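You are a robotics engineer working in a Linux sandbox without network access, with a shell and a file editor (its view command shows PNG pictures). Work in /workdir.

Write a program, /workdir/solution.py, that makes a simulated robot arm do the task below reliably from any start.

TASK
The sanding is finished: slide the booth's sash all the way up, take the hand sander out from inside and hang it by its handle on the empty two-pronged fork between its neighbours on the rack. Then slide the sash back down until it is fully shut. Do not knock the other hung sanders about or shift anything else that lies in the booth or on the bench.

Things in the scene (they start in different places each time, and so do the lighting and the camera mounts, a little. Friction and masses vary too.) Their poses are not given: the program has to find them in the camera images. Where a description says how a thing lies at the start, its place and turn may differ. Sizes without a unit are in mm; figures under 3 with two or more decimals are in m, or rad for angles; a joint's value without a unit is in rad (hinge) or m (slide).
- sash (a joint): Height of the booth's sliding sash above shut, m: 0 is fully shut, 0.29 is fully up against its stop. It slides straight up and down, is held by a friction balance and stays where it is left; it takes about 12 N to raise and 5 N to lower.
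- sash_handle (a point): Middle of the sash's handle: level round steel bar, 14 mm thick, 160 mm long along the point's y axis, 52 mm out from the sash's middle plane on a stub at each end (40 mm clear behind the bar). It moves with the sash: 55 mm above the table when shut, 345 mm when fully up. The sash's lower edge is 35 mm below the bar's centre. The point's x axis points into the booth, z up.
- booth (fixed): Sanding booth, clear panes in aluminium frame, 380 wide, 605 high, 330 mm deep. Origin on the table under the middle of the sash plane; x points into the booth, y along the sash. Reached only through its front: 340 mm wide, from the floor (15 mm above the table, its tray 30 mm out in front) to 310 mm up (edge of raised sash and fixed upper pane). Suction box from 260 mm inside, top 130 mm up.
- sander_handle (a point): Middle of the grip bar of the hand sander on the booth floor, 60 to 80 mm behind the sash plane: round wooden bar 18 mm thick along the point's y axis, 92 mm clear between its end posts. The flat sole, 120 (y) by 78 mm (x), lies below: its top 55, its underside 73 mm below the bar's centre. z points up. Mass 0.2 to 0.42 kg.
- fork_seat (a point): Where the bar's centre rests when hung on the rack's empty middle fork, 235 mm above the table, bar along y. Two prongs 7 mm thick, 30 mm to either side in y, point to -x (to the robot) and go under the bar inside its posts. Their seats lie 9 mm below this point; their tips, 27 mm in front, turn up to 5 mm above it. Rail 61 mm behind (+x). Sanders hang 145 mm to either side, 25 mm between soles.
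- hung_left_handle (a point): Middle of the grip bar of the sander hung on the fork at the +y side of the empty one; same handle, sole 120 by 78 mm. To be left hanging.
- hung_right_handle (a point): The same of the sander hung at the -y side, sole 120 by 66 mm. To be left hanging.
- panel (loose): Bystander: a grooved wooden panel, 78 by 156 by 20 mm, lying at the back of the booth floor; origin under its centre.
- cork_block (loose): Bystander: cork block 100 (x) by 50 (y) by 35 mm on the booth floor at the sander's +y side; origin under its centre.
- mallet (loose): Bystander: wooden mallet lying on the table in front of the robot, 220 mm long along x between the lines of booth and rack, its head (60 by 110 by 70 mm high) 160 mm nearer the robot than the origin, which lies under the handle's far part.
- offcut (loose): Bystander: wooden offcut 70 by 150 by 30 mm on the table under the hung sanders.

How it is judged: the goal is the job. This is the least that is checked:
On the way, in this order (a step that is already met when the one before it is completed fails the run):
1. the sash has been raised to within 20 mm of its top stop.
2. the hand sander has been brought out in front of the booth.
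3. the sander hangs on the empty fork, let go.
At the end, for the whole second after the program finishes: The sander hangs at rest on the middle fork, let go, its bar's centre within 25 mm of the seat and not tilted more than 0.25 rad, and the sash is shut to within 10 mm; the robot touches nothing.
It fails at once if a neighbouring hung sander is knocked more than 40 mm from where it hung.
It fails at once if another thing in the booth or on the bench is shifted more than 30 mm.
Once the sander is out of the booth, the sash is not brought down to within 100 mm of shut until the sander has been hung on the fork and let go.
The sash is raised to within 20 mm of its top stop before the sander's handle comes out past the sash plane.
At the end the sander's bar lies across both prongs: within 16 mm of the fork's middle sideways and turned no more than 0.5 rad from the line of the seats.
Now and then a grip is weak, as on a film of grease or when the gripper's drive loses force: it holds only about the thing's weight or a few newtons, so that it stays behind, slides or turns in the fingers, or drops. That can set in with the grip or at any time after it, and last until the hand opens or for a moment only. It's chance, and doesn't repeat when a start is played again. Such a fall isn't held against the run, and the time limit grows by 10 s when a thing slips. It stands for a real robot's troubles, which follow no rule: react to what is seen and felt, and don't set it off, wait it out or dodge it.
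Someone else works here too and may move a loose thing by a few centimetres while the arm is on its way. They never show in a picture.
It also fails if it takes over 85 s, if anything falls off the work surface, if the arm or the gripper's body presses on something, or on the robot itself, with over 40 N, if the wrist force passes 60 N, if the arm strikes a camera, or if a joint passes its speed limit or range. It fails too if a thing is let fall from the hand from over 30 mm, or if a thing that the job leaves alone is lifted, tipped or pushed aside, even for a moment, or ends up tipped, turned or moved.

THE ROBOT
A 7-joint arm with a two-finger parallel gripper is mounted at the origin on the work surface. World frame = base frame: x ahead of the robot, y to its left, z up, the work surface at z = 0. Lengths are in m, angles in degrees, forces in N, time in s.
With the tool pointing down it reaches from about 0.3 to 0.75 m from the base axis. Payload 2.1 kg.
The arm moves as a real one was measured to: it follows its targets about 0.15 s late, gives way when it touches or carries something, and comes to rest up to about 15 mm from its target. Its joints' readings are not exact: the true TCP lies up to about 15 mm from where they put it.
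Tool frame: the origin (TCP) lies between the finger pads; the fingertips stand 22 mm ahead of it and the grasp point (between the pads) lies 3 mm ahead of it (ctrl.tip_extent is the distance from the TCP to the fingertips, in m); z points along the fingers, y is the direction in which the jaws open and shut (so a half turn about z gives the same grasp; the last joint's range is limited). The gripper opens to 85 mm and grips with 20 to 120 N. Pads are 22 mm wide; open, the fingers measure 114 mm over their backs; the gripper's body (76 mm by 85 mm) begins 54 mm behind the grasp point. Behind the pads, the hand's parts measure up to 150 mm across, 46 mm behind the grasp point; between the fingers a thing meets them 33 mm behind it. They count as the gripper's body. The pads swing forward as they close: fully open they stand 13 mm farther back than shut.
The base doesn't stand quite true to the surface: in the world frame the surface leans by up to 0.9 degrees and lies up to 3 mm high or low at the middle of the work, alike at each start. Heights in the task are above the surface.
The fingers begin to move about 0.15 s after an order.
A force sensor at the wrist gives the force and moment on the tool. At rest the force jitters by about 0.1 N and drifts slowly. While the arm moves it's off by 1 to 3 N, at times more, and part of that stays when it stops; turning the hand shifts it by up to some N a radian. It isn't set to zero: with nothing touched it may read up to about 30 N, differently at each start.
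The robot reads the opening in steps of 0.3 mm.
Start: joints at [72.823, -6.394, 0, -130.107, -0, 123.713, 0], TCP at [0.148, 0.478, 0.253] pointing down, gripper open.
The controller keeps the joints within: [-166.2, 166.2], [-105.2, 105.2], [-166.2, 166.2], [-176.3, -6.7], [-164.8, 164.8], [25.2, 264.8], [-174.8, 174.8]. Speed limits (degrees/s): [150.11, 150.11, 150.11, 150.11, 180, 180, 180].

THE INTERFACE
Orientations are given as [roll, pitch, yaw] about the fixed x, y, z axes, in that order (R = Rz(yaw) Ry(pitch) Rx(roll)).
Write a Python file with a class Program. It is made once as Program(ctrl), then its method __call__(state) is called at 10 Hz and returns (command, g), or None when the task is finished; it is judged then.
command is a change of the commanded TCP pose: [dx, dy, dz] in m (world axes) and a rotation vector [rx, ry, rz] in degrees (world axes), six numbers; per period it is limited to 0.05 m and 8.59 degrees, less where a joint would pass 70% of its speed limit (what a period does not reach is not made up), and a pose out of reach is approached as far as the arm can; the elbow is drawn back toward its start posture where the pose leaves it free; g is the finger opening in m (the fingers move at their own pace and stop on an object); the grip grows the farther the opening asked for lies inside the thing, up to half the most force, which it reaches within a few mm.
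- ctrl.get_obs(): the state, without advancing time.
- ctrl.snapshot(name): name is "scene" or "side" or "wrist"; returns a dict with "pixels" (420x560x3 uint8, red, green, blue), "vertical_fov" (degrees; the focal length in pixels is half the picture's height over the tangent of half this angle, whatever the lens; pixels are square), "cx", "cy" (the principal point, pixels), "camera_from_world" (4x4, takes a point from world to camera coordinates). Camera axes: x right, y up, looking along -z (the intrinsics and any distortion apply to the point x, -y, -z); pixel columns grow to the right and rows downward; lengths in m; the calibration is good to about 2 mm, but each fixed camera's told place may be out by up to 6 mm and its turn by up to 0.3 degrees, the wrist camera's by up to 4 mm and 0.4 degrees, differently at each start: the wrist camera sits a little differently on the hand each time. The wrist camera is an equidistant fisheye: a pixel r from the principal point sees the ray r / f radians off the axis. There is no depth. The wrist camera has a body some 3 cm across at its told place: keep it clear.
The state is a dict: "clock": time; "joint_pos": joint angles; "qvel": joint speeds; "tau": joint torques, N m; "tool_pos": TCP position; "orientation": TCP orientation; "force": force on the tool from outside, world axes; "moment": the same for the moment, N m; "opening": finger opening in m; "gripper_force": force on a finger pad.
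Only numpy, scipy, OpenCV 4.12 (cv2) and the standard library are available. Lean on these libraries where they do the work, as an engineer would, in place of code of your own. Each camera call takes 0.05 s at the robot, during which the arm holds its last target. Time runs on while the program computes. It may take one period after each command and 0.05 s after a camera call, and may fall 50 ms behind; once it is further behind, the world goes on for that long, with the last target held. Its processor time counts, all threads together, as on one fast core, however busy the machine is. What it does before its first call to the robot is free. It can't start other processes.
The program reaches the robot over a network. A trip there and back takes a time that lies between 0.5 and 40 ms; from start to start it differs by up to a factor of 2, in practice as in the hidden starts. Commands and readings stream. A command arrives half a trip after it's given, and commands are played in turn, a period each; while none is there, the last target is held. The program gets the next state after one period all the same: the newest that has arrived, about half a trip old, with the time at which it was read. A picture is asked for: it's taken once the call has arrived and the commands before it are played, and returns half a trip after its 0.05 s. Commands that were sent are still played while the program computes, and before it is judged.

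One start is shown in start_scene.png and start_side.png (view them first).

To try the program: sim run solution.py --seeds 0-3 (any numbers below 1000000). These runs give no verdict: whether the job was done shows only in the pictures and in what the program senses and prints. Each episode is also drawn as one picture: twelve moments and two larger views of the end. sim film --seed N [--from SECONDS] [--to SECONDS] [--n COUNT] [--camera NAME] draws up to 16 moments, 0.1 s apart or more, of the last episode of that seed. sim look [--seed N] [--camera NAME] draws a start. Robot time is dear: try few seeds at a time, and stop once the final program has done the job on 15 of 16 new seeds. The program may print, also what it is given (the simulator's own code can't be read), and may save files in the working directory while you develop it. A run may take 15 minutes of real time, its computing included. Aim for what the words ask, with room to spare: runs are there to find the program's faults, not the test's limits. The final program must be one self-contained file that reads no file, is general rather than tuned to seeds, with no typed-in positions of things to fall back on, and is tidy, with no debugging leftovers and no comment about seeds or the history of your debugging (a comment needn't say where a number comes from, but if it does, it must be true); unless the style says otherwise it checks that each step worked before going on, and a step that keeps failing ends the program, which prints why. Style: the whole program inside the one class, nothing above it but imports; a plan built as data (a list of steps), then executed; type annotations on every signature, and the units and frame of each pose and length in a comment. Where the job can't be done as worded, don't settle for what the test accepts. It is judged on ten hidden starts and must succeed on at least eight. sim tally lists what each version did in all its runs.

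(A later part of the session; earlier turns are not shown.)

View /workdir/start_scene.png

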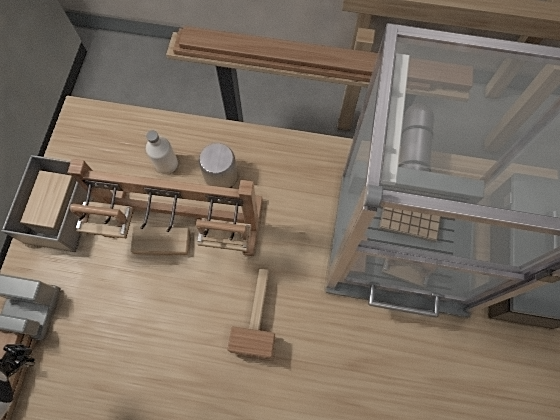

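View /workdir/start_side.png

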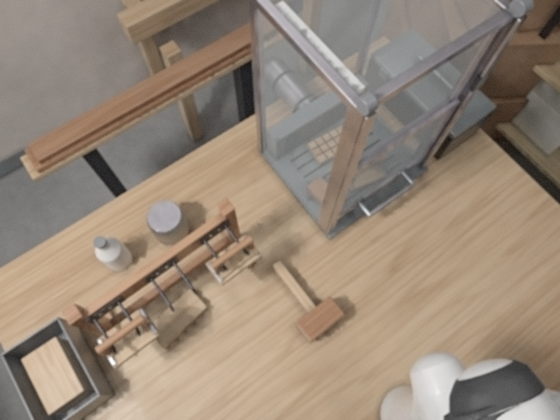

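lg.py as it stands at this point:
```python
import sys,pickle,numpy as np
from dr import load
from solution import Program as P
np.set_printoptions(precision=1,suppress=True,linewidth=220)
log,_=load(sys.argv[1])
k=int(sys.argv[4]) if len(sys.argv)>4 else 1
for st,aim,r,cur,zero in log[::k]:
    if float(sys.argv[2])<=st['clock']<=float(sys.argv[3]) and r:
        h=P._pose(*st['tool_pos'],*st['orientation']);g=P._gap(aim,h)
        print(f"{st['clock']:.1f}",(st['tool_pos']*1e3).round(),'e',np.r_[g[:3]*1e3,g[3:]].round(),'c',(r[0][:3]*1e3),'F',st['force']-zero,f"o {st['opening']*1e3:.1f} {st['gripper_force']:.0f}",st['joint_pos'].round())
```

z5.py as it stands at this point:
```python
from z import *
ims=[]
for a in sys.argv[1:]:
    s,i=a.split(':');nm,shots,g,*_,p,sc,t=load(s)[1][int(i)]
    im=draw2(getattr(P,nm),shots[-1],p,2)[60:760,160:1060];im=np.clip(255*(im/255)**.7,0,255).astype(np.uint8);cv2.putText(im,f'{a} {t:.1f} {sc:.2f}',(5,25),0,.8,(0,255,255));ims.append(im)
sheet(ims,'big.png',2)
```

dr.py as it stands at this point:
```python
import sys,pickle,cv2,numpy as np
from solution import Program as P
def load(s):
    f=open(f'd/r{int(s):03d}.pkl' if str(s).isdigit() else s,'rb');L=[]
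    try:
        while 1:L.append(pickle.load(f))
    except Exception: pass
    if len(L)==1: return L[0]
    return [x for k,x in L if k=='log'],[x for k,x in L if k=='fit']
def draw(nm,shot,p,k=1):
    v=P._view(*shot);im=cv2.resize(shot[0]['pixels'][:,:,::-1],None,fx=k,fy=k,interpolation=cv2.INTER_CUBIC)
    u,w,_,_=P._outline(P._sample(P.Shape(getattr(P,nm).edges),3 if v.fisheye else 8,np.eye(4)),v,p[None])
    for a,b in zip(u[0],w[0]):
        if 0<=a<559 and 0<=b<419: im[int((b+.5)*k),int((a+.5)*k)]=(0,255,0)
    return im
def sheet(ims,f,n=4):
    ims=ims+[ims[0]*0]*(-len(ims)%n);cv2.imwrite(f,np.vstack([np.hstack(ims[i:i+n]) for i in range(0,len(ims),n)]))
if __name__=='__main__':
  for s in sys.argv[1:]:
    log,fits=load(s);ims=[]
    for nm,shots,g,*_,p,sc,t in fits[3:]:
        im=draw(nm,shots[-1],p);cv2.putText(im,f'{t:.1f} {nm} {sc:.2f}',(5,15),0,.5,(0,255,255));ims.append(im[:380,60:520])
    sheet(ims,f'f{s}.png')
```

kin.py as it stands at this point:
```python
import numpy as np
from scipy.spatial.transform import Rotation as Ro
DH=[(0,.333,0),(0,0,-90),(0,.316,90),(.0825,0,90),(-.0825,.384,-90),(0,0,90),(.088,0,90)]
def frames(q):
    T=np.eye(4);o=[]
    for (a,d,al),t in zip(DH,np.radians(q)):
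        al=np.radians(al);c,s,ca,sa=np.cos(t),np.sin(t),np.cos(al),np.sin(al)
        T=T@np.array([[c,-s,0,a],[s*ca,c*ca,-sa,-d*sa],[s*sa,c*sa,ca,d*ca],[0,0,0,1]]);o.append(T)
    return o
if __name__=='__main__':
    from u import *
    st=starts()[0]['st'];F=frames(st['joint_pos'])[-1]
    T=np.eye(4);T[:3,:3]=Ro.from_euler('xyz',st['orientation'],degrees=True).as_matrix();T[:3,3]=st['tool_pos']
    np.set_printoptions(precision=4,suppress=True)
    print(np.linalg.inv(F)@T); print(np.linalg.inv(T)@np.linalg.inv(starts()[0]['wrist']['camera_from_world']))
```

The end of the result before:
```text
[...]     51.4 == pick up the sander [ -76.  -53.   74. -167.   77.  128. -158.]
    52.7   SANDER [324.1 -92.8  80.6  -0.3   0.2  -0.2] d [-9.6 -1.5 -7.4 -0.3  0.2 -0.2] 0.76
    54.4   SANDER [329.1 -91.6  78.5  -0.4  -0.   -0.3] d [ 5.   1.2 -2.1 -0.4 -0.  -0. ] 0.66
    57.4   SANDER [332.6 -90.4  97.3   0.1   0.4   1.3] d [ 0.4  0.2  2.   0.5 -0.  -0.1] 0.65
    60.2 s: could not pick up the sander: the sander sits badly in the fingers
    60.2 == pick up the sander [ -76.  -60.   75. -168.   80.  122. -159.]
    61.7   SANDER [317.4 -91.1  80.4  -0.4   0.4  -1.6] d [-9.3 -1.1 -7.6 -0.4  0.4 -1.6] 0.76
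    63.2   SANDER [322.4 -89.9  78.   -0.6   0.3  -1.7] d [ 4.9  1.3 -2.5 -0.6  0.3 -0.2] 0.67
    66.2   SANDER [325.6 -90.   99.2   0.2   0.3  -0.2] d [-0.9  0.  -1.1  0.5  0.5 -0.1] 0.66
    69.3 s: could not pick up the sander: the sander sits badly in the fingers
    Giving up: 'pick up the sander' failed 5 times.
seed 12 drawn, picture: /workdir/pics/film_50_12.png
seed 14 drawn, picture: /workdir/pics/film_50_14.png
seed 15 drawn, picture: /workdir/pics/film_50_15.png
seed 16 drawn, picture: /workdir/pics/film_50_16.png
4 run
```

```bash
cd /workdir && export OMP_NUM_THREADS=1; mkdir -p d/v9; for s in 012 014 015 016; do cp d/r$s.pkl d/v9/; done; python3 lg.py 15 29.5 33.5 2;python3 lg.py 15 39.4 42; python3 lg.py 15 23.2 25;python3 z5.py 15:11 15:12 15:13 14:-3 14:10 16:11
```

View /workdir/pics/film_50_15.png

View /workdir/big.png

```text
29.7 [ 298. -135.  154.] e [ 3.  6.  3. -0. -2.  0.] c [1.5 3.3 0.3] F [0. 0. 0.] o 60.0 0 [   2.  -37.  -36. -172.  -33.  144.   96.]
30.0 [ 300. -136.  155.] e [ 5. 14. -7.  0. -2.  0.] c [ 2.2  5.7 -5.3] F [-0.3  0.8 -0. ] o 60.0 0 [   2.  -37.  -36. -172.  -34.  144.   96.]
30.2 [ 302. -130.  154.] e [  6.  17. -18.   0.  -1.   0.] c [ 2.3  5.3 -7. ] F [-0.2 -0.   0.8] o 60.0 0 [   2.  -37.  -35. -173.  -34.  146.   97.]
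30.4 [ 305. -115.  144.] e [  8.  11. -20.  -0.   0.   0.] c [ 2.8  3.5 -6.7] F [-0.6  0.9  0. ] o 60.0 0 [   3.  -36.  -35. -175.  -35.  150.   99.]
30.6 [ 310. -106.  131.] e [  7.   3. -23.  -0.   1.   0.] c [ 1.6 -0.7 -8.4] F [ 0.  -0.2  0.4] o 60.0 0 [   4.  -32.  -35. -175.  -35.  154.  101.]
30.8 [ 313. -101.  116.] e [  6.  -2. -23.  -0.   0.   0.] c [ 1.9 -0.8 -8. ] F [-0.2  0.7  0.3] o 60.0 0 [   5.  -27.  -35. -175.  -35.  159.  102.]
31.0 [ 316. -102.  100.] e [  5.  -1. -18.   0.   0.   0.] c [ 1.2 -0.1 -4.3] F [-0.1  0.1  0.4] o 60.0 0 [   6.  -22.  -36. -174.  -35.  164.  103.]
31.2 [ 319. -105.   86.] e [ 2.  1. -5.  0. -0. -0.] c [-0.   0.5  0.4] F [-0.   0.7 -0.3] o 60.0 0 [   7.  -16.  -37. -174.  -35.  168.  103.]
31.4 [ 322. -106.   79.] e [-1.  3.  2.  1. -1. -0.] c [0. 0. 0.] F [0.4 0.2 0. ] o 60.0 0 [   8.  -13.  -37. -173.  -35.  169.  103.]
31.6 [ 323. -107.   79.] e [-2.  4.  2.  1. -1. -0.] c [0. 0. 0.] F [0.  0.4 0.1] o 40.7 0 [   8.  -13.  -37. -173.  -35.  170.  103.]
31.8 [ 323. -107.   79.] e [-2.  4.  2.  1. -1. -0.] c [0. 0. 0.] F [-1.9  1.1  1.5] o 16.3 58 [   8.  -13.  -37. -173.  -35.  170.  103.]
32.0 [ 323. -107.   79.] e [-2.  4.  8.  1. -1. -0.] c [-0.5  1.   4.3] F [-2.1  1.   1.8] o 16.3 58 [   8.  -13.  -37. -173.  -35.  170.  103.]
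32.2 [ 323. -107.   79.] e [-2.  4. 19.  1. -1. -0.] c [-0.5  0.8  7.3] F [-0.3  0.3 -3.9] o 16.3 58 [   8.  -13.  -37. -173.  -35.  170.  103.]
32.4 [ 327. -107.   86.] e [-6.  3. 17.  1.  0. -0.] c [-1.6  0.7  3. ] F [ 0.2  0.9 -4.4] o 16.3 59 [   8.  -15.  -37. -173.  -35.  169.  103.]
32.6 [ 327. -106.   98.] e [-6.  3.  5.  0.  0.  0.] c [-1.3  0.5 -0.2] F [-0.1  0.3 -2.9] o 16.3 59 [   8.  -19.  -37. -173.  -35.  165.  103.]
32.8 [ 323. -101.  105.] e [-2. -2. -2. -0.  0.  0.] c [0. 0. 0.] F [-0.2  1.  -3.2] o 16.3 59 [   8.  -22.  -37. -173.  -35.  162.  103.]
33.2 [ 322. -100.  105.] e [-1. -3. -5. -0.  0.  0.] c [-0.2 -0.9 -2.4] F [0.4 0.2 0. ] o 16.3 59 [   8.  -23.  -37. -174.  -35.  162.  103.]
33.5 [ 321. -100.  105.] e [ -0.  -3. -10.  -0.   0.   0.] c [-0.  -0.6 -3.9] F [0.7 0.6 0.8] o 16.3 59 [   8.  -23.  -38. -174.  -35.  162.  103.]
39.4 [ 300. -133.  158.] e [ 2.  8.  2.  1. -3. -0.] c [ 1.1  3.9 -0.6] F [0. 0. 0.] o 60.0 0 [  28.  -58.  -63. -168.  -63.  121.  118.]
39.7 [ 300. -133.  158.] e [ 3. 11. -2.  1. -3.  0.] c [ 1.5  4.4 -3.1] F [-0.2 -0.   0.3] o 60.0 0 [  28.  -58.  -63. -168.  -63.  121.  118.]
39.8 [ 301. -133.  158.] e [ 3. 15. -9.  1. -2.  0.] c [ 1.7  5.6 -5.8] F [-0.1 -0.   0.8] o 60.0 0 [  28.  -58.  -63. -168.  -63.  122.  118.]
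39.9 [ 303. -131.  158.] e [  4.  17. -15.   1.  -2.   0.] c [ 1.5  5.8 -7.1] F [-0.3 -0.5  1.2] o 60.0 0 [  28.  -58.  -63. -168.  -64.  122.  119.]
40.0 [ 304. -127.  155.] e [  5.  16. -18.   1.  -1.   0.] c [ 1.9  5.  -6.9] F [ 0.1 -0.5  0.1] o 60.0 0 [  28.  -58.  -64. -169.  -65.  124.  119.]
40.1 [ 304. -121.  149.] e [  7.  15. -19.   0.  -0.   0.] c [ 2.6  4.4 -6.6] F [0.6 0.  0.5] o 60.0 0 [  28.  -58.  -65. -170.  -66.  125.  120.]
40.2 [ 304. -114.  143.] e [  8.  13. -19.  -0.   0.   0.] c [ 2.9  3.9 -6.5] F [-0.3  0.4  0.8] o 60.0 0 [  29.  -58.  -66. -171.  -68.  127.  122.]
40.3 [ 306. -109.  137.] e [  8.  10. -20.  -1.   1.   0.] c [ 2.4  2.2 -7.2] F [-1.1  0.8  0.3] o 60.0 0 [  30.  -57.  -68. -171.  -69.  128.  123.]
40.4 [ 309. -103.  133.] e [  7.   3. -24.  -1.   1.   0.] c [ 1.6 -1.3 -9.1] F [ 0.3 -0.7  0.2] o 60.0 0 [  31.  -56.  -68. -171.  -70.  129.  124.]
40.5 [312. -97. 128.] e [  5.  -2. -27.  -1.   0.   0.] c [ 1.4 -1.8 -9.6] F [-0.4  0.8  0.5] o 60.0 0 [  33.  -54.  -69. -170.  -70.  131.  126.]
40.6 [314. -95. 123.] e [  4.  -5. -29.  -1.  -1.   1.] c [ 1.3 -1.5 -9.7] F [0.1 0.1 0.7] o 60.0 0 [  35.  -52.  -70. -170.  -70.  132.  127.]
40.7 [318. -99. 116.] e [  2.  -1. -30.  -0.  -1.   1.] c [ 0.5  0.5 -9. ] F [-1.3  2.   0.6] o 60.0 0 [  37.  -49.  -72. -169.  -71.  133.  128.]
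40.8 [ 323. -109.  104.] e [ -2.   9. -23.   1.  -1.   1.] c [-1.   3.7 -5.1] F [-0.3 -0.1 -0.2] o 60.0 0 [  39.  -47.  -76. -167.  -75.  136.  129.]
40.9 [ 325. -114.   92.] e [ -4.  13. -12.   1.  -0.   1.] c [-1.5  4.  -0. ] F [-0.2 -0.7  0.8] o 60.0 0 [  42.  -45.  -80. -167.  -78.  138.  131.]
41.0 [ 326. -113.   83.] e [-5. 12. -3.  2. -0.  0.] c [-1.4  2.6  1.4] F [ 0.7 -0.5 -0.8] o 60.0 0 [  44.  -43.  -82. -166.  -81.  140.  133.]
41.1 [ 327. -110.   79.] e [-6.  9.  1.  2. -0.  0.] c [-1.4  1.4  0.8] F [-0.3 -0.6 -1. ] o 60.0 0 [  45.  -42.  -83. -166.  -82.  141.  134.]
41.2 [ 328. -108.   79.] e [-7.  8.  1.  2.  0. -0.] c [-1.6  1.3 -0.1] F [0.  0.3 0.2] o 60.0 0 [  46.  -42.  -84. -166.  -82.  141.  134.]
41.3 [ 328. -108.   79.] e [-7.  7.  1.  1.  0. -0.] c [-1.6  1.7 -0.1] F [0.  0.  0.3] o 60.0 0 [  46.  -42.  -84. -166.  -82.  141.  134.]
41.4 [ 328. -108.   79.] e [-7.  7.  1.  1.  0. -0.] c [-1.6  1.8  0.1] F [-0.1 -0.   0.4] o 60.0 0 [  46.  -42.  -84. -166.  -82.  141.  134.]
41.5 [ 328. -108.   79.] e [-7.  7.  1.  1.  0. -0.] c [-1.5  1.7  0.2] F [-0.1 -0.1  0.4] o 60.0 0 [  46.  -42.  -84. -166.  -82.  141.  134.]
41.6 [ 328. -108.   79.] e [-7.  8.  1.  1.  0. -0.] c [-1.5  1.8  0.2] F [ 0.  -0.   0.2] o 60.0 0 [  46.  -42.  -84. -166.  -82.  141.  134.]
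41.7 [ 327. -109.   79.] e [-7.  8.  1.  1.  0.  0.] c [-1.4  2.   0.1] F [-0.  -0.1  0.1] o 60.0 0 [  46.  -42.  -84. -166.  -82.  141.  134.]
41.8 [ 327. -109.   79.] e [-6.  9.  1.  1.  0.  0.] c [-1.4  2.1  0.1] F [-0.  -0.1  0.2] o 60.0 0 [  45.  -42.  -84. -166.  -82.  141.  134.]
41.9 [ 327. -110.   80.] e [-6.  9.  0.  1.  0.  0.] c [-1.5  2.1  0. ] F [-0.1 -0.2  0.4] o 60.0 0 [  45.  -42.  -84. -166.  -82.  141.  134.]
23.2 [381.   2. 233.] e [-11. -51.   1.   1.   1.   1.] c [ -1.2 -17.6  -0.6] F [-0.9  1.5 -4.8] o 15.9 59 [  20.  -43.  -26. -170.  -35.  149.  114.]
23.3 [374. -15. 235.] e [ -5. -52.  -2.   0.   1.   0.] c [ -0.6 -17.9  -0.9] F [-1.6  1.2 -4.8] o 15.9 59 [  20.  -46.  -29. -170.  -35.  147.  111.]
23.4 [369. -32. 236.] e [ -1. -54.  -2.  -1.  -0.  -0.] c [ -0.2 -18.5  -0.6] F [-0.9  0.9 -4.2] o 15.9 59 [  18.  -48.  -32. -171.  -35.  145.  107.]
23.5 [366. -48. 235.] e [  1. -56.  -2.  -1.  -1.  -0.] c [  0.  -19.3  -0.2] F [-0.4  1.2 -3.9] o 15.9 59 [  17.  -49.  -35. -171.  -35.  145.  103.]
23.6 [363. -63. 232.] e [  2. -58.   1.  -2.  -3.  -0.] c [  0.4 -19.8   0.7] F [-1.   0.9 -3.2] o 15.9 59 [  16.  -50.  -37. -171.  -35.  145.  101.]
23.7 [361. -81. 230.] e [  4. -58.   3.  -1.  -5.  -0.] c [  0.6 -19.5   1.1] F [-0.5  0.1 -2.8] o 15.9 58 [  14.  -50.  -39. -171.  -36.  145.   98.]
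23.8 [ 359. -101.  229.] e [  4. -56.   3.  -1.  -7.  -0.] c [  0.6 -18.5   0.8] F [-1.6  0.8 -3.3] o 15.9 59 [  13.  -50.  -41. -170.  -38.  145.   96.]
23.9 [ 359. -122.  231.] e [  3. -53.   2.  -0.  -8.  -0.] c [ -0.1 -17.7   0.2] F [-0.8  1.5 -1.4] o 18.3 1 [  11.  -50.  -44. -170.  -39.  147.   93.]
24.0 [ 361. -143.  234.] e [ -0. -48.  -1.  -0.  -9.  -0.] c [ -0.9 -14.3  -0.9] F [-0.4  0.8  1.1] o 18.6 0 [  10.  -50.  -47. -169.  -41.  149.   90.]
24.1 [ 362. -162.  236.] e [ -2. -40.  -3.   0.  -9.  -0.] c [ -1.1 -10.8  -1.3] F [-0.3  1.3  1.1] o 18.6 0 [   9.  -50.  -50. -169.  -43.  153.   87.]
24.2 [ 362. -181.  237.] e [ -3. -34.  -4.   0. -10.  -0.] c [ -0.9 -10.4  -1. ] F [-0.1 -0.2  0.4] o 18.6 0 [   8.  -50.  -54. -169.  -44.  156.   84.]
24.3 [ 361. -195.  236.] e [ -3. -34.  -3.   0. -10.  -0.] c [ -0.9 -13.   -0.5] F [-0.6 -0.2 -0.5] o 18.6 0 [   7.  -50.  -59. -170.  -46.  160.   82.]
24.4 [ 360. -204.  234.] e [ -3. -41.  -1.  -0. -10.  -0.] c [ -1.  -17.5  -0. ] F [-0.   1.9  0.2] o 18.6 0 [   7.  -50.  -63. -170.  -48.  165.   79.]
24.5 [ 357. -215.  233.] e [ -1. -42.  -0.   0.  -8.  -0.] c [ -0.1 -12.5   0.2] F [ 0.6  2.1 -0.7] o 18.6 0 [   7.  -49.  -68. -171.  -49.  169.   76.]
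24.6 [ 354. -230.  232.] e [  2. -30.   1.   0.  -6.   0.] c [ 1.2 -3.3  0.5] F [-0.2  0.6  0. ] o 13.9 0 [   8.  -49.  -73. -171.  -50.  173.   72.]
24.7 [ 351. -245.  229.] e [0. 0. 0. 0. 0. 0.] c [-0.7 17.  -0.5] F [-0.7  0.2 -0.8] o 0.3 0 [   9.  -50.  -78. -170.  -50.  176.   69.]
24.8 [ 351. -253.  229.] e [-7.  6.  1.  0.  3. -0.] c [-7.2 -2.5  0.8] F [-1.6 -1.8 -1.6] o 0.0 0 [  11.  -50.  -81. -170.  -50.  177.   67.]
24.9 [ 356. -247.  233.] e [-26.  -6.  -2.   0.   6.  -1.] c [-16.3  -7.7  -0.3] F [-0.3 -1.5 -0.6] o 0.0 0 [  11.  -51.  -80. -170.  -50.  177.   67.]
```

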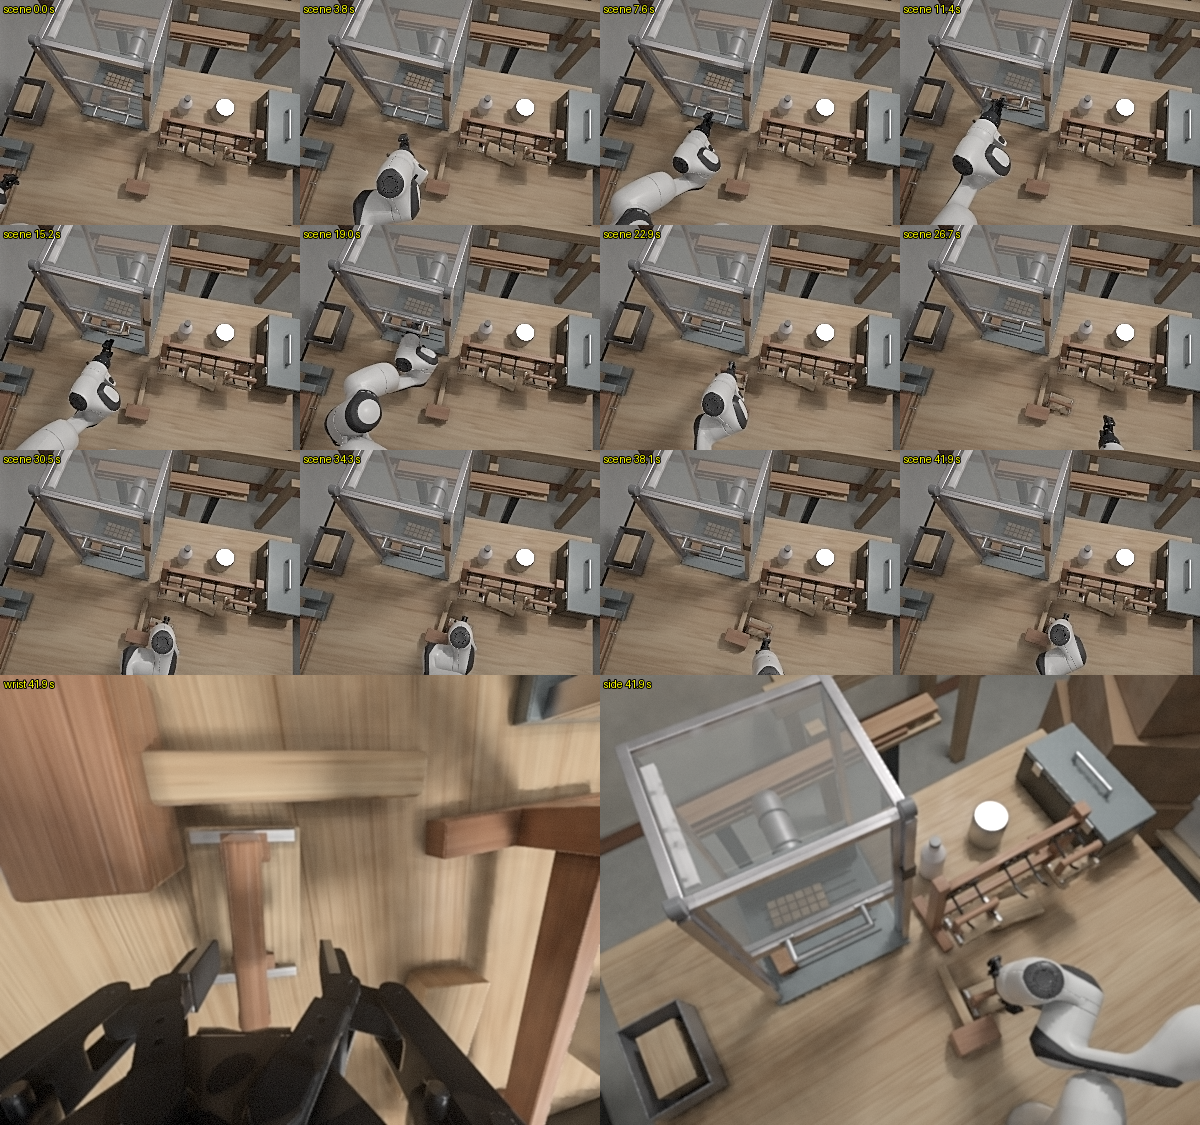

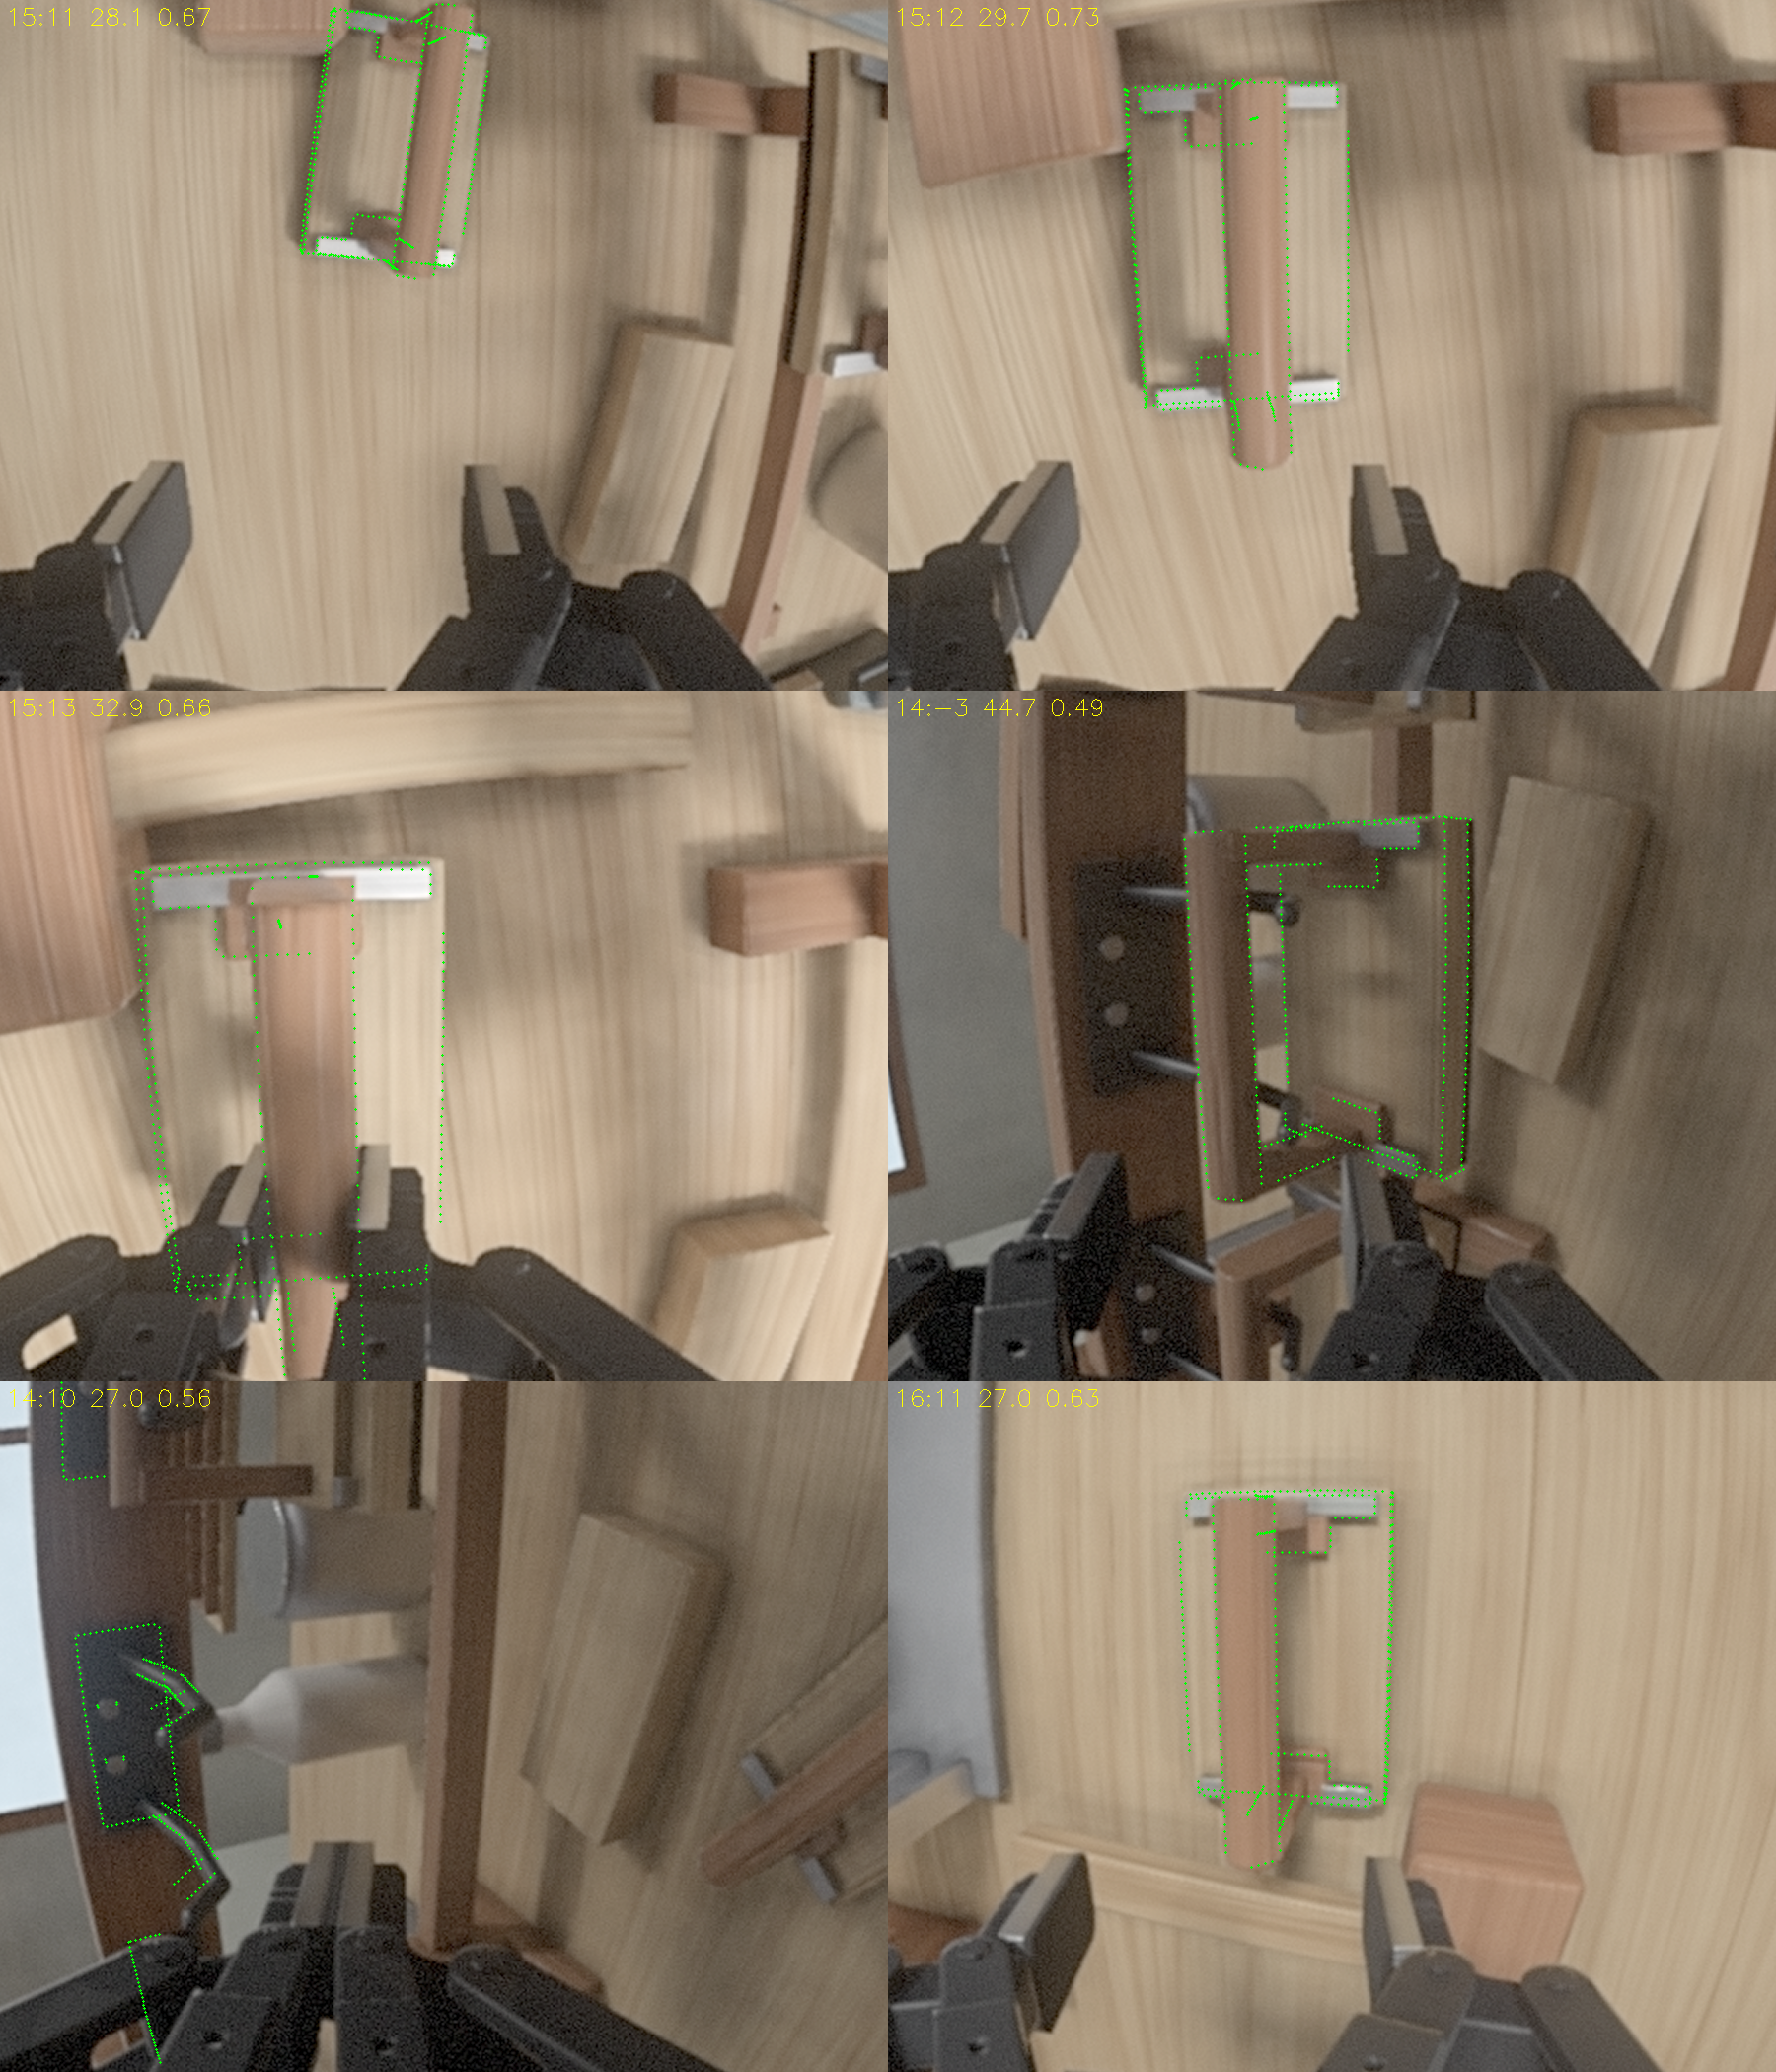

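```bash
cd /workdir && export OMP_NUM_THREADS=1; cat > sc.py <<'E'
import sys,glob
from dr import *
from kin import frames
def cap(F,a,b,r): return (F[:3,:3]@np.linspace(a,b,12).T).T+F[:3,3],r
def gap(q):
    F=frames(q)
    A=dict(l1=cap(F[0],(0,0,-.333),(0,0,-.05),.06),l2=cap(F[1],(0,0,-.06),(0,0,.06),.06),l3=cap(F[2],(0,0,-.22),(0,0,-.15),.06))
    B=dict(l5=cap(F[4],(0,.08,-.2),(0,.08,-.06),.025),l6=cap(F[5],(0,0,-.07),(0,0,.01),.05),l7=cap(F[6],(0,0,-.06),(0,0,.08),.04),hub=cap(F[6],(.042,.042,.077),(.042,.042,.087),.03))
    return min((np.linalg.norm(a[:,None]-b,axis=2).min()-ra-rb,ka+kb) for ka,(a,ra) in A.items() for kb,(b,rb) in B.items())
if __name__=='__main__':
  for fn in sys.argv[1:]:
    log,_=load(fn);G=[(gap(st['joint_pos']),st['clock'],st['joint_pos'].round(),cur) for st,_,_,cur,_ in log];out={}
    for g,t,q,cur in G:
        if cur not in out or g[0]<out[cur][0][0]: out[cur]=(g,t,q)
    print(fn,' | '.join(f'{k[:8]} {g[0]*1e3:.0f} {g[1]} {t:.0f}'+(str(q) if g[0]<.035 else '') for k,(g,t,q) in out.items() if g[0]<.06))
E
python3 sc.py d/v[5-9]/*.pkl
```

```text
d/v5/r000.pkl carry it 32 l2l5 22[ -65.  -30.   53. -169.  -50.  215.  142.] | return t 59 l3l5 34
d/v5/r001.pkl go to th 54 l2l5 5 | pick up  55 l2l6 15 | carry it 46 l2l6 25
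d/v5/r002.pkl go to th 19 l2l6 6[ -14.  -40.   55. -176.  -28.  184.  165.] | raise th 17 l2l6 6[ -16.  -40.   58. -176.  -29.  186.  167.] | pick up  15 l2l5 15[   6.  -49.   31. -176.  -46.  172.  172.]
d/v5/r003.pkl go to th 39 l2l6 4 | pick up  41 l3l5 14 | carry it 52 l3l5 56
d/v6/r002.pkl go to th 47 l2l6 6 | raise th 45 l2l5 5 | pick up  34 l2l6 16[ -12.  -40.   49. -174.  -28.  183.  160.] | carry it 58 l3l5 22
d/v6/r003.pkl go to th 41 l2l5 5 | carry it 56 l3l5 25 | return t 50 l3l5 50 | shut the 58 l2l6 59
d/v6/r022.pkl pick up  51 l2l6 38 | carry it 35 l2l6 56 | hang it 42 l2l6 64
d/v7/r007.pkl carry it 47 l2l6 26
d/v7/r008.pkl carry it 42 l2l6 22
d/v7/r017.pkl carry it 39 l2l6 27
d/v7/r022.pkl carry it 60 l2l6 24
d/v8/r004.pkl carry it 38 l2l6 23
d/v8/r005.pkl go to th 21 l2l5 5[  18.  -56.  -81. -166.  -77.  161.  -84.] | raise th 22 l2l5 6[  18.  -53.  -82. -166.  -77.  164.  -84.] | pick up  33 l2l6 15[  21.  -47.  -83. -175.  -27.  195. -131.] | carry it 38 l2l6 26 | shut the 48 l2l6 46
d/v8/r006.pkl carry it 42 l2l6 23
d/v8/r009.pkl 
d/v8/r010.pkl carry it 39 l2l6 22 | hang it 57 l2l6 26
d/v8/r011.pkl carry it 40 l2l5 23 | return t 60 l3l5 35
d/v9/r012.pkl go to th 43 l2l5 4 | raise th 42 l2l5 6 | pick up  46 l2l6 28 | carry it 41 l2l6 22 | hang it 58 l2l6 26 | shut the 53 l2l6 50
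d/v9/r014.pkl go to th 57 l2l6 6
d/v9/r015.pkl pick up  13 l2l5 40[  31.  -56.  -68. -171.  -70.  129.  124.] | carry it 32 l2l5 25[   9.  -50.  -78. -170.  -50.  176.   69.]
d/v9/r016.pkl go to th 36 l2l5 4 | raise th 39 l2l5 6 | pick up  44 l2l6 63 | carry it 35 l2l6 22[  44.  -53.  -87. -176.    7.  208. -158.]
```

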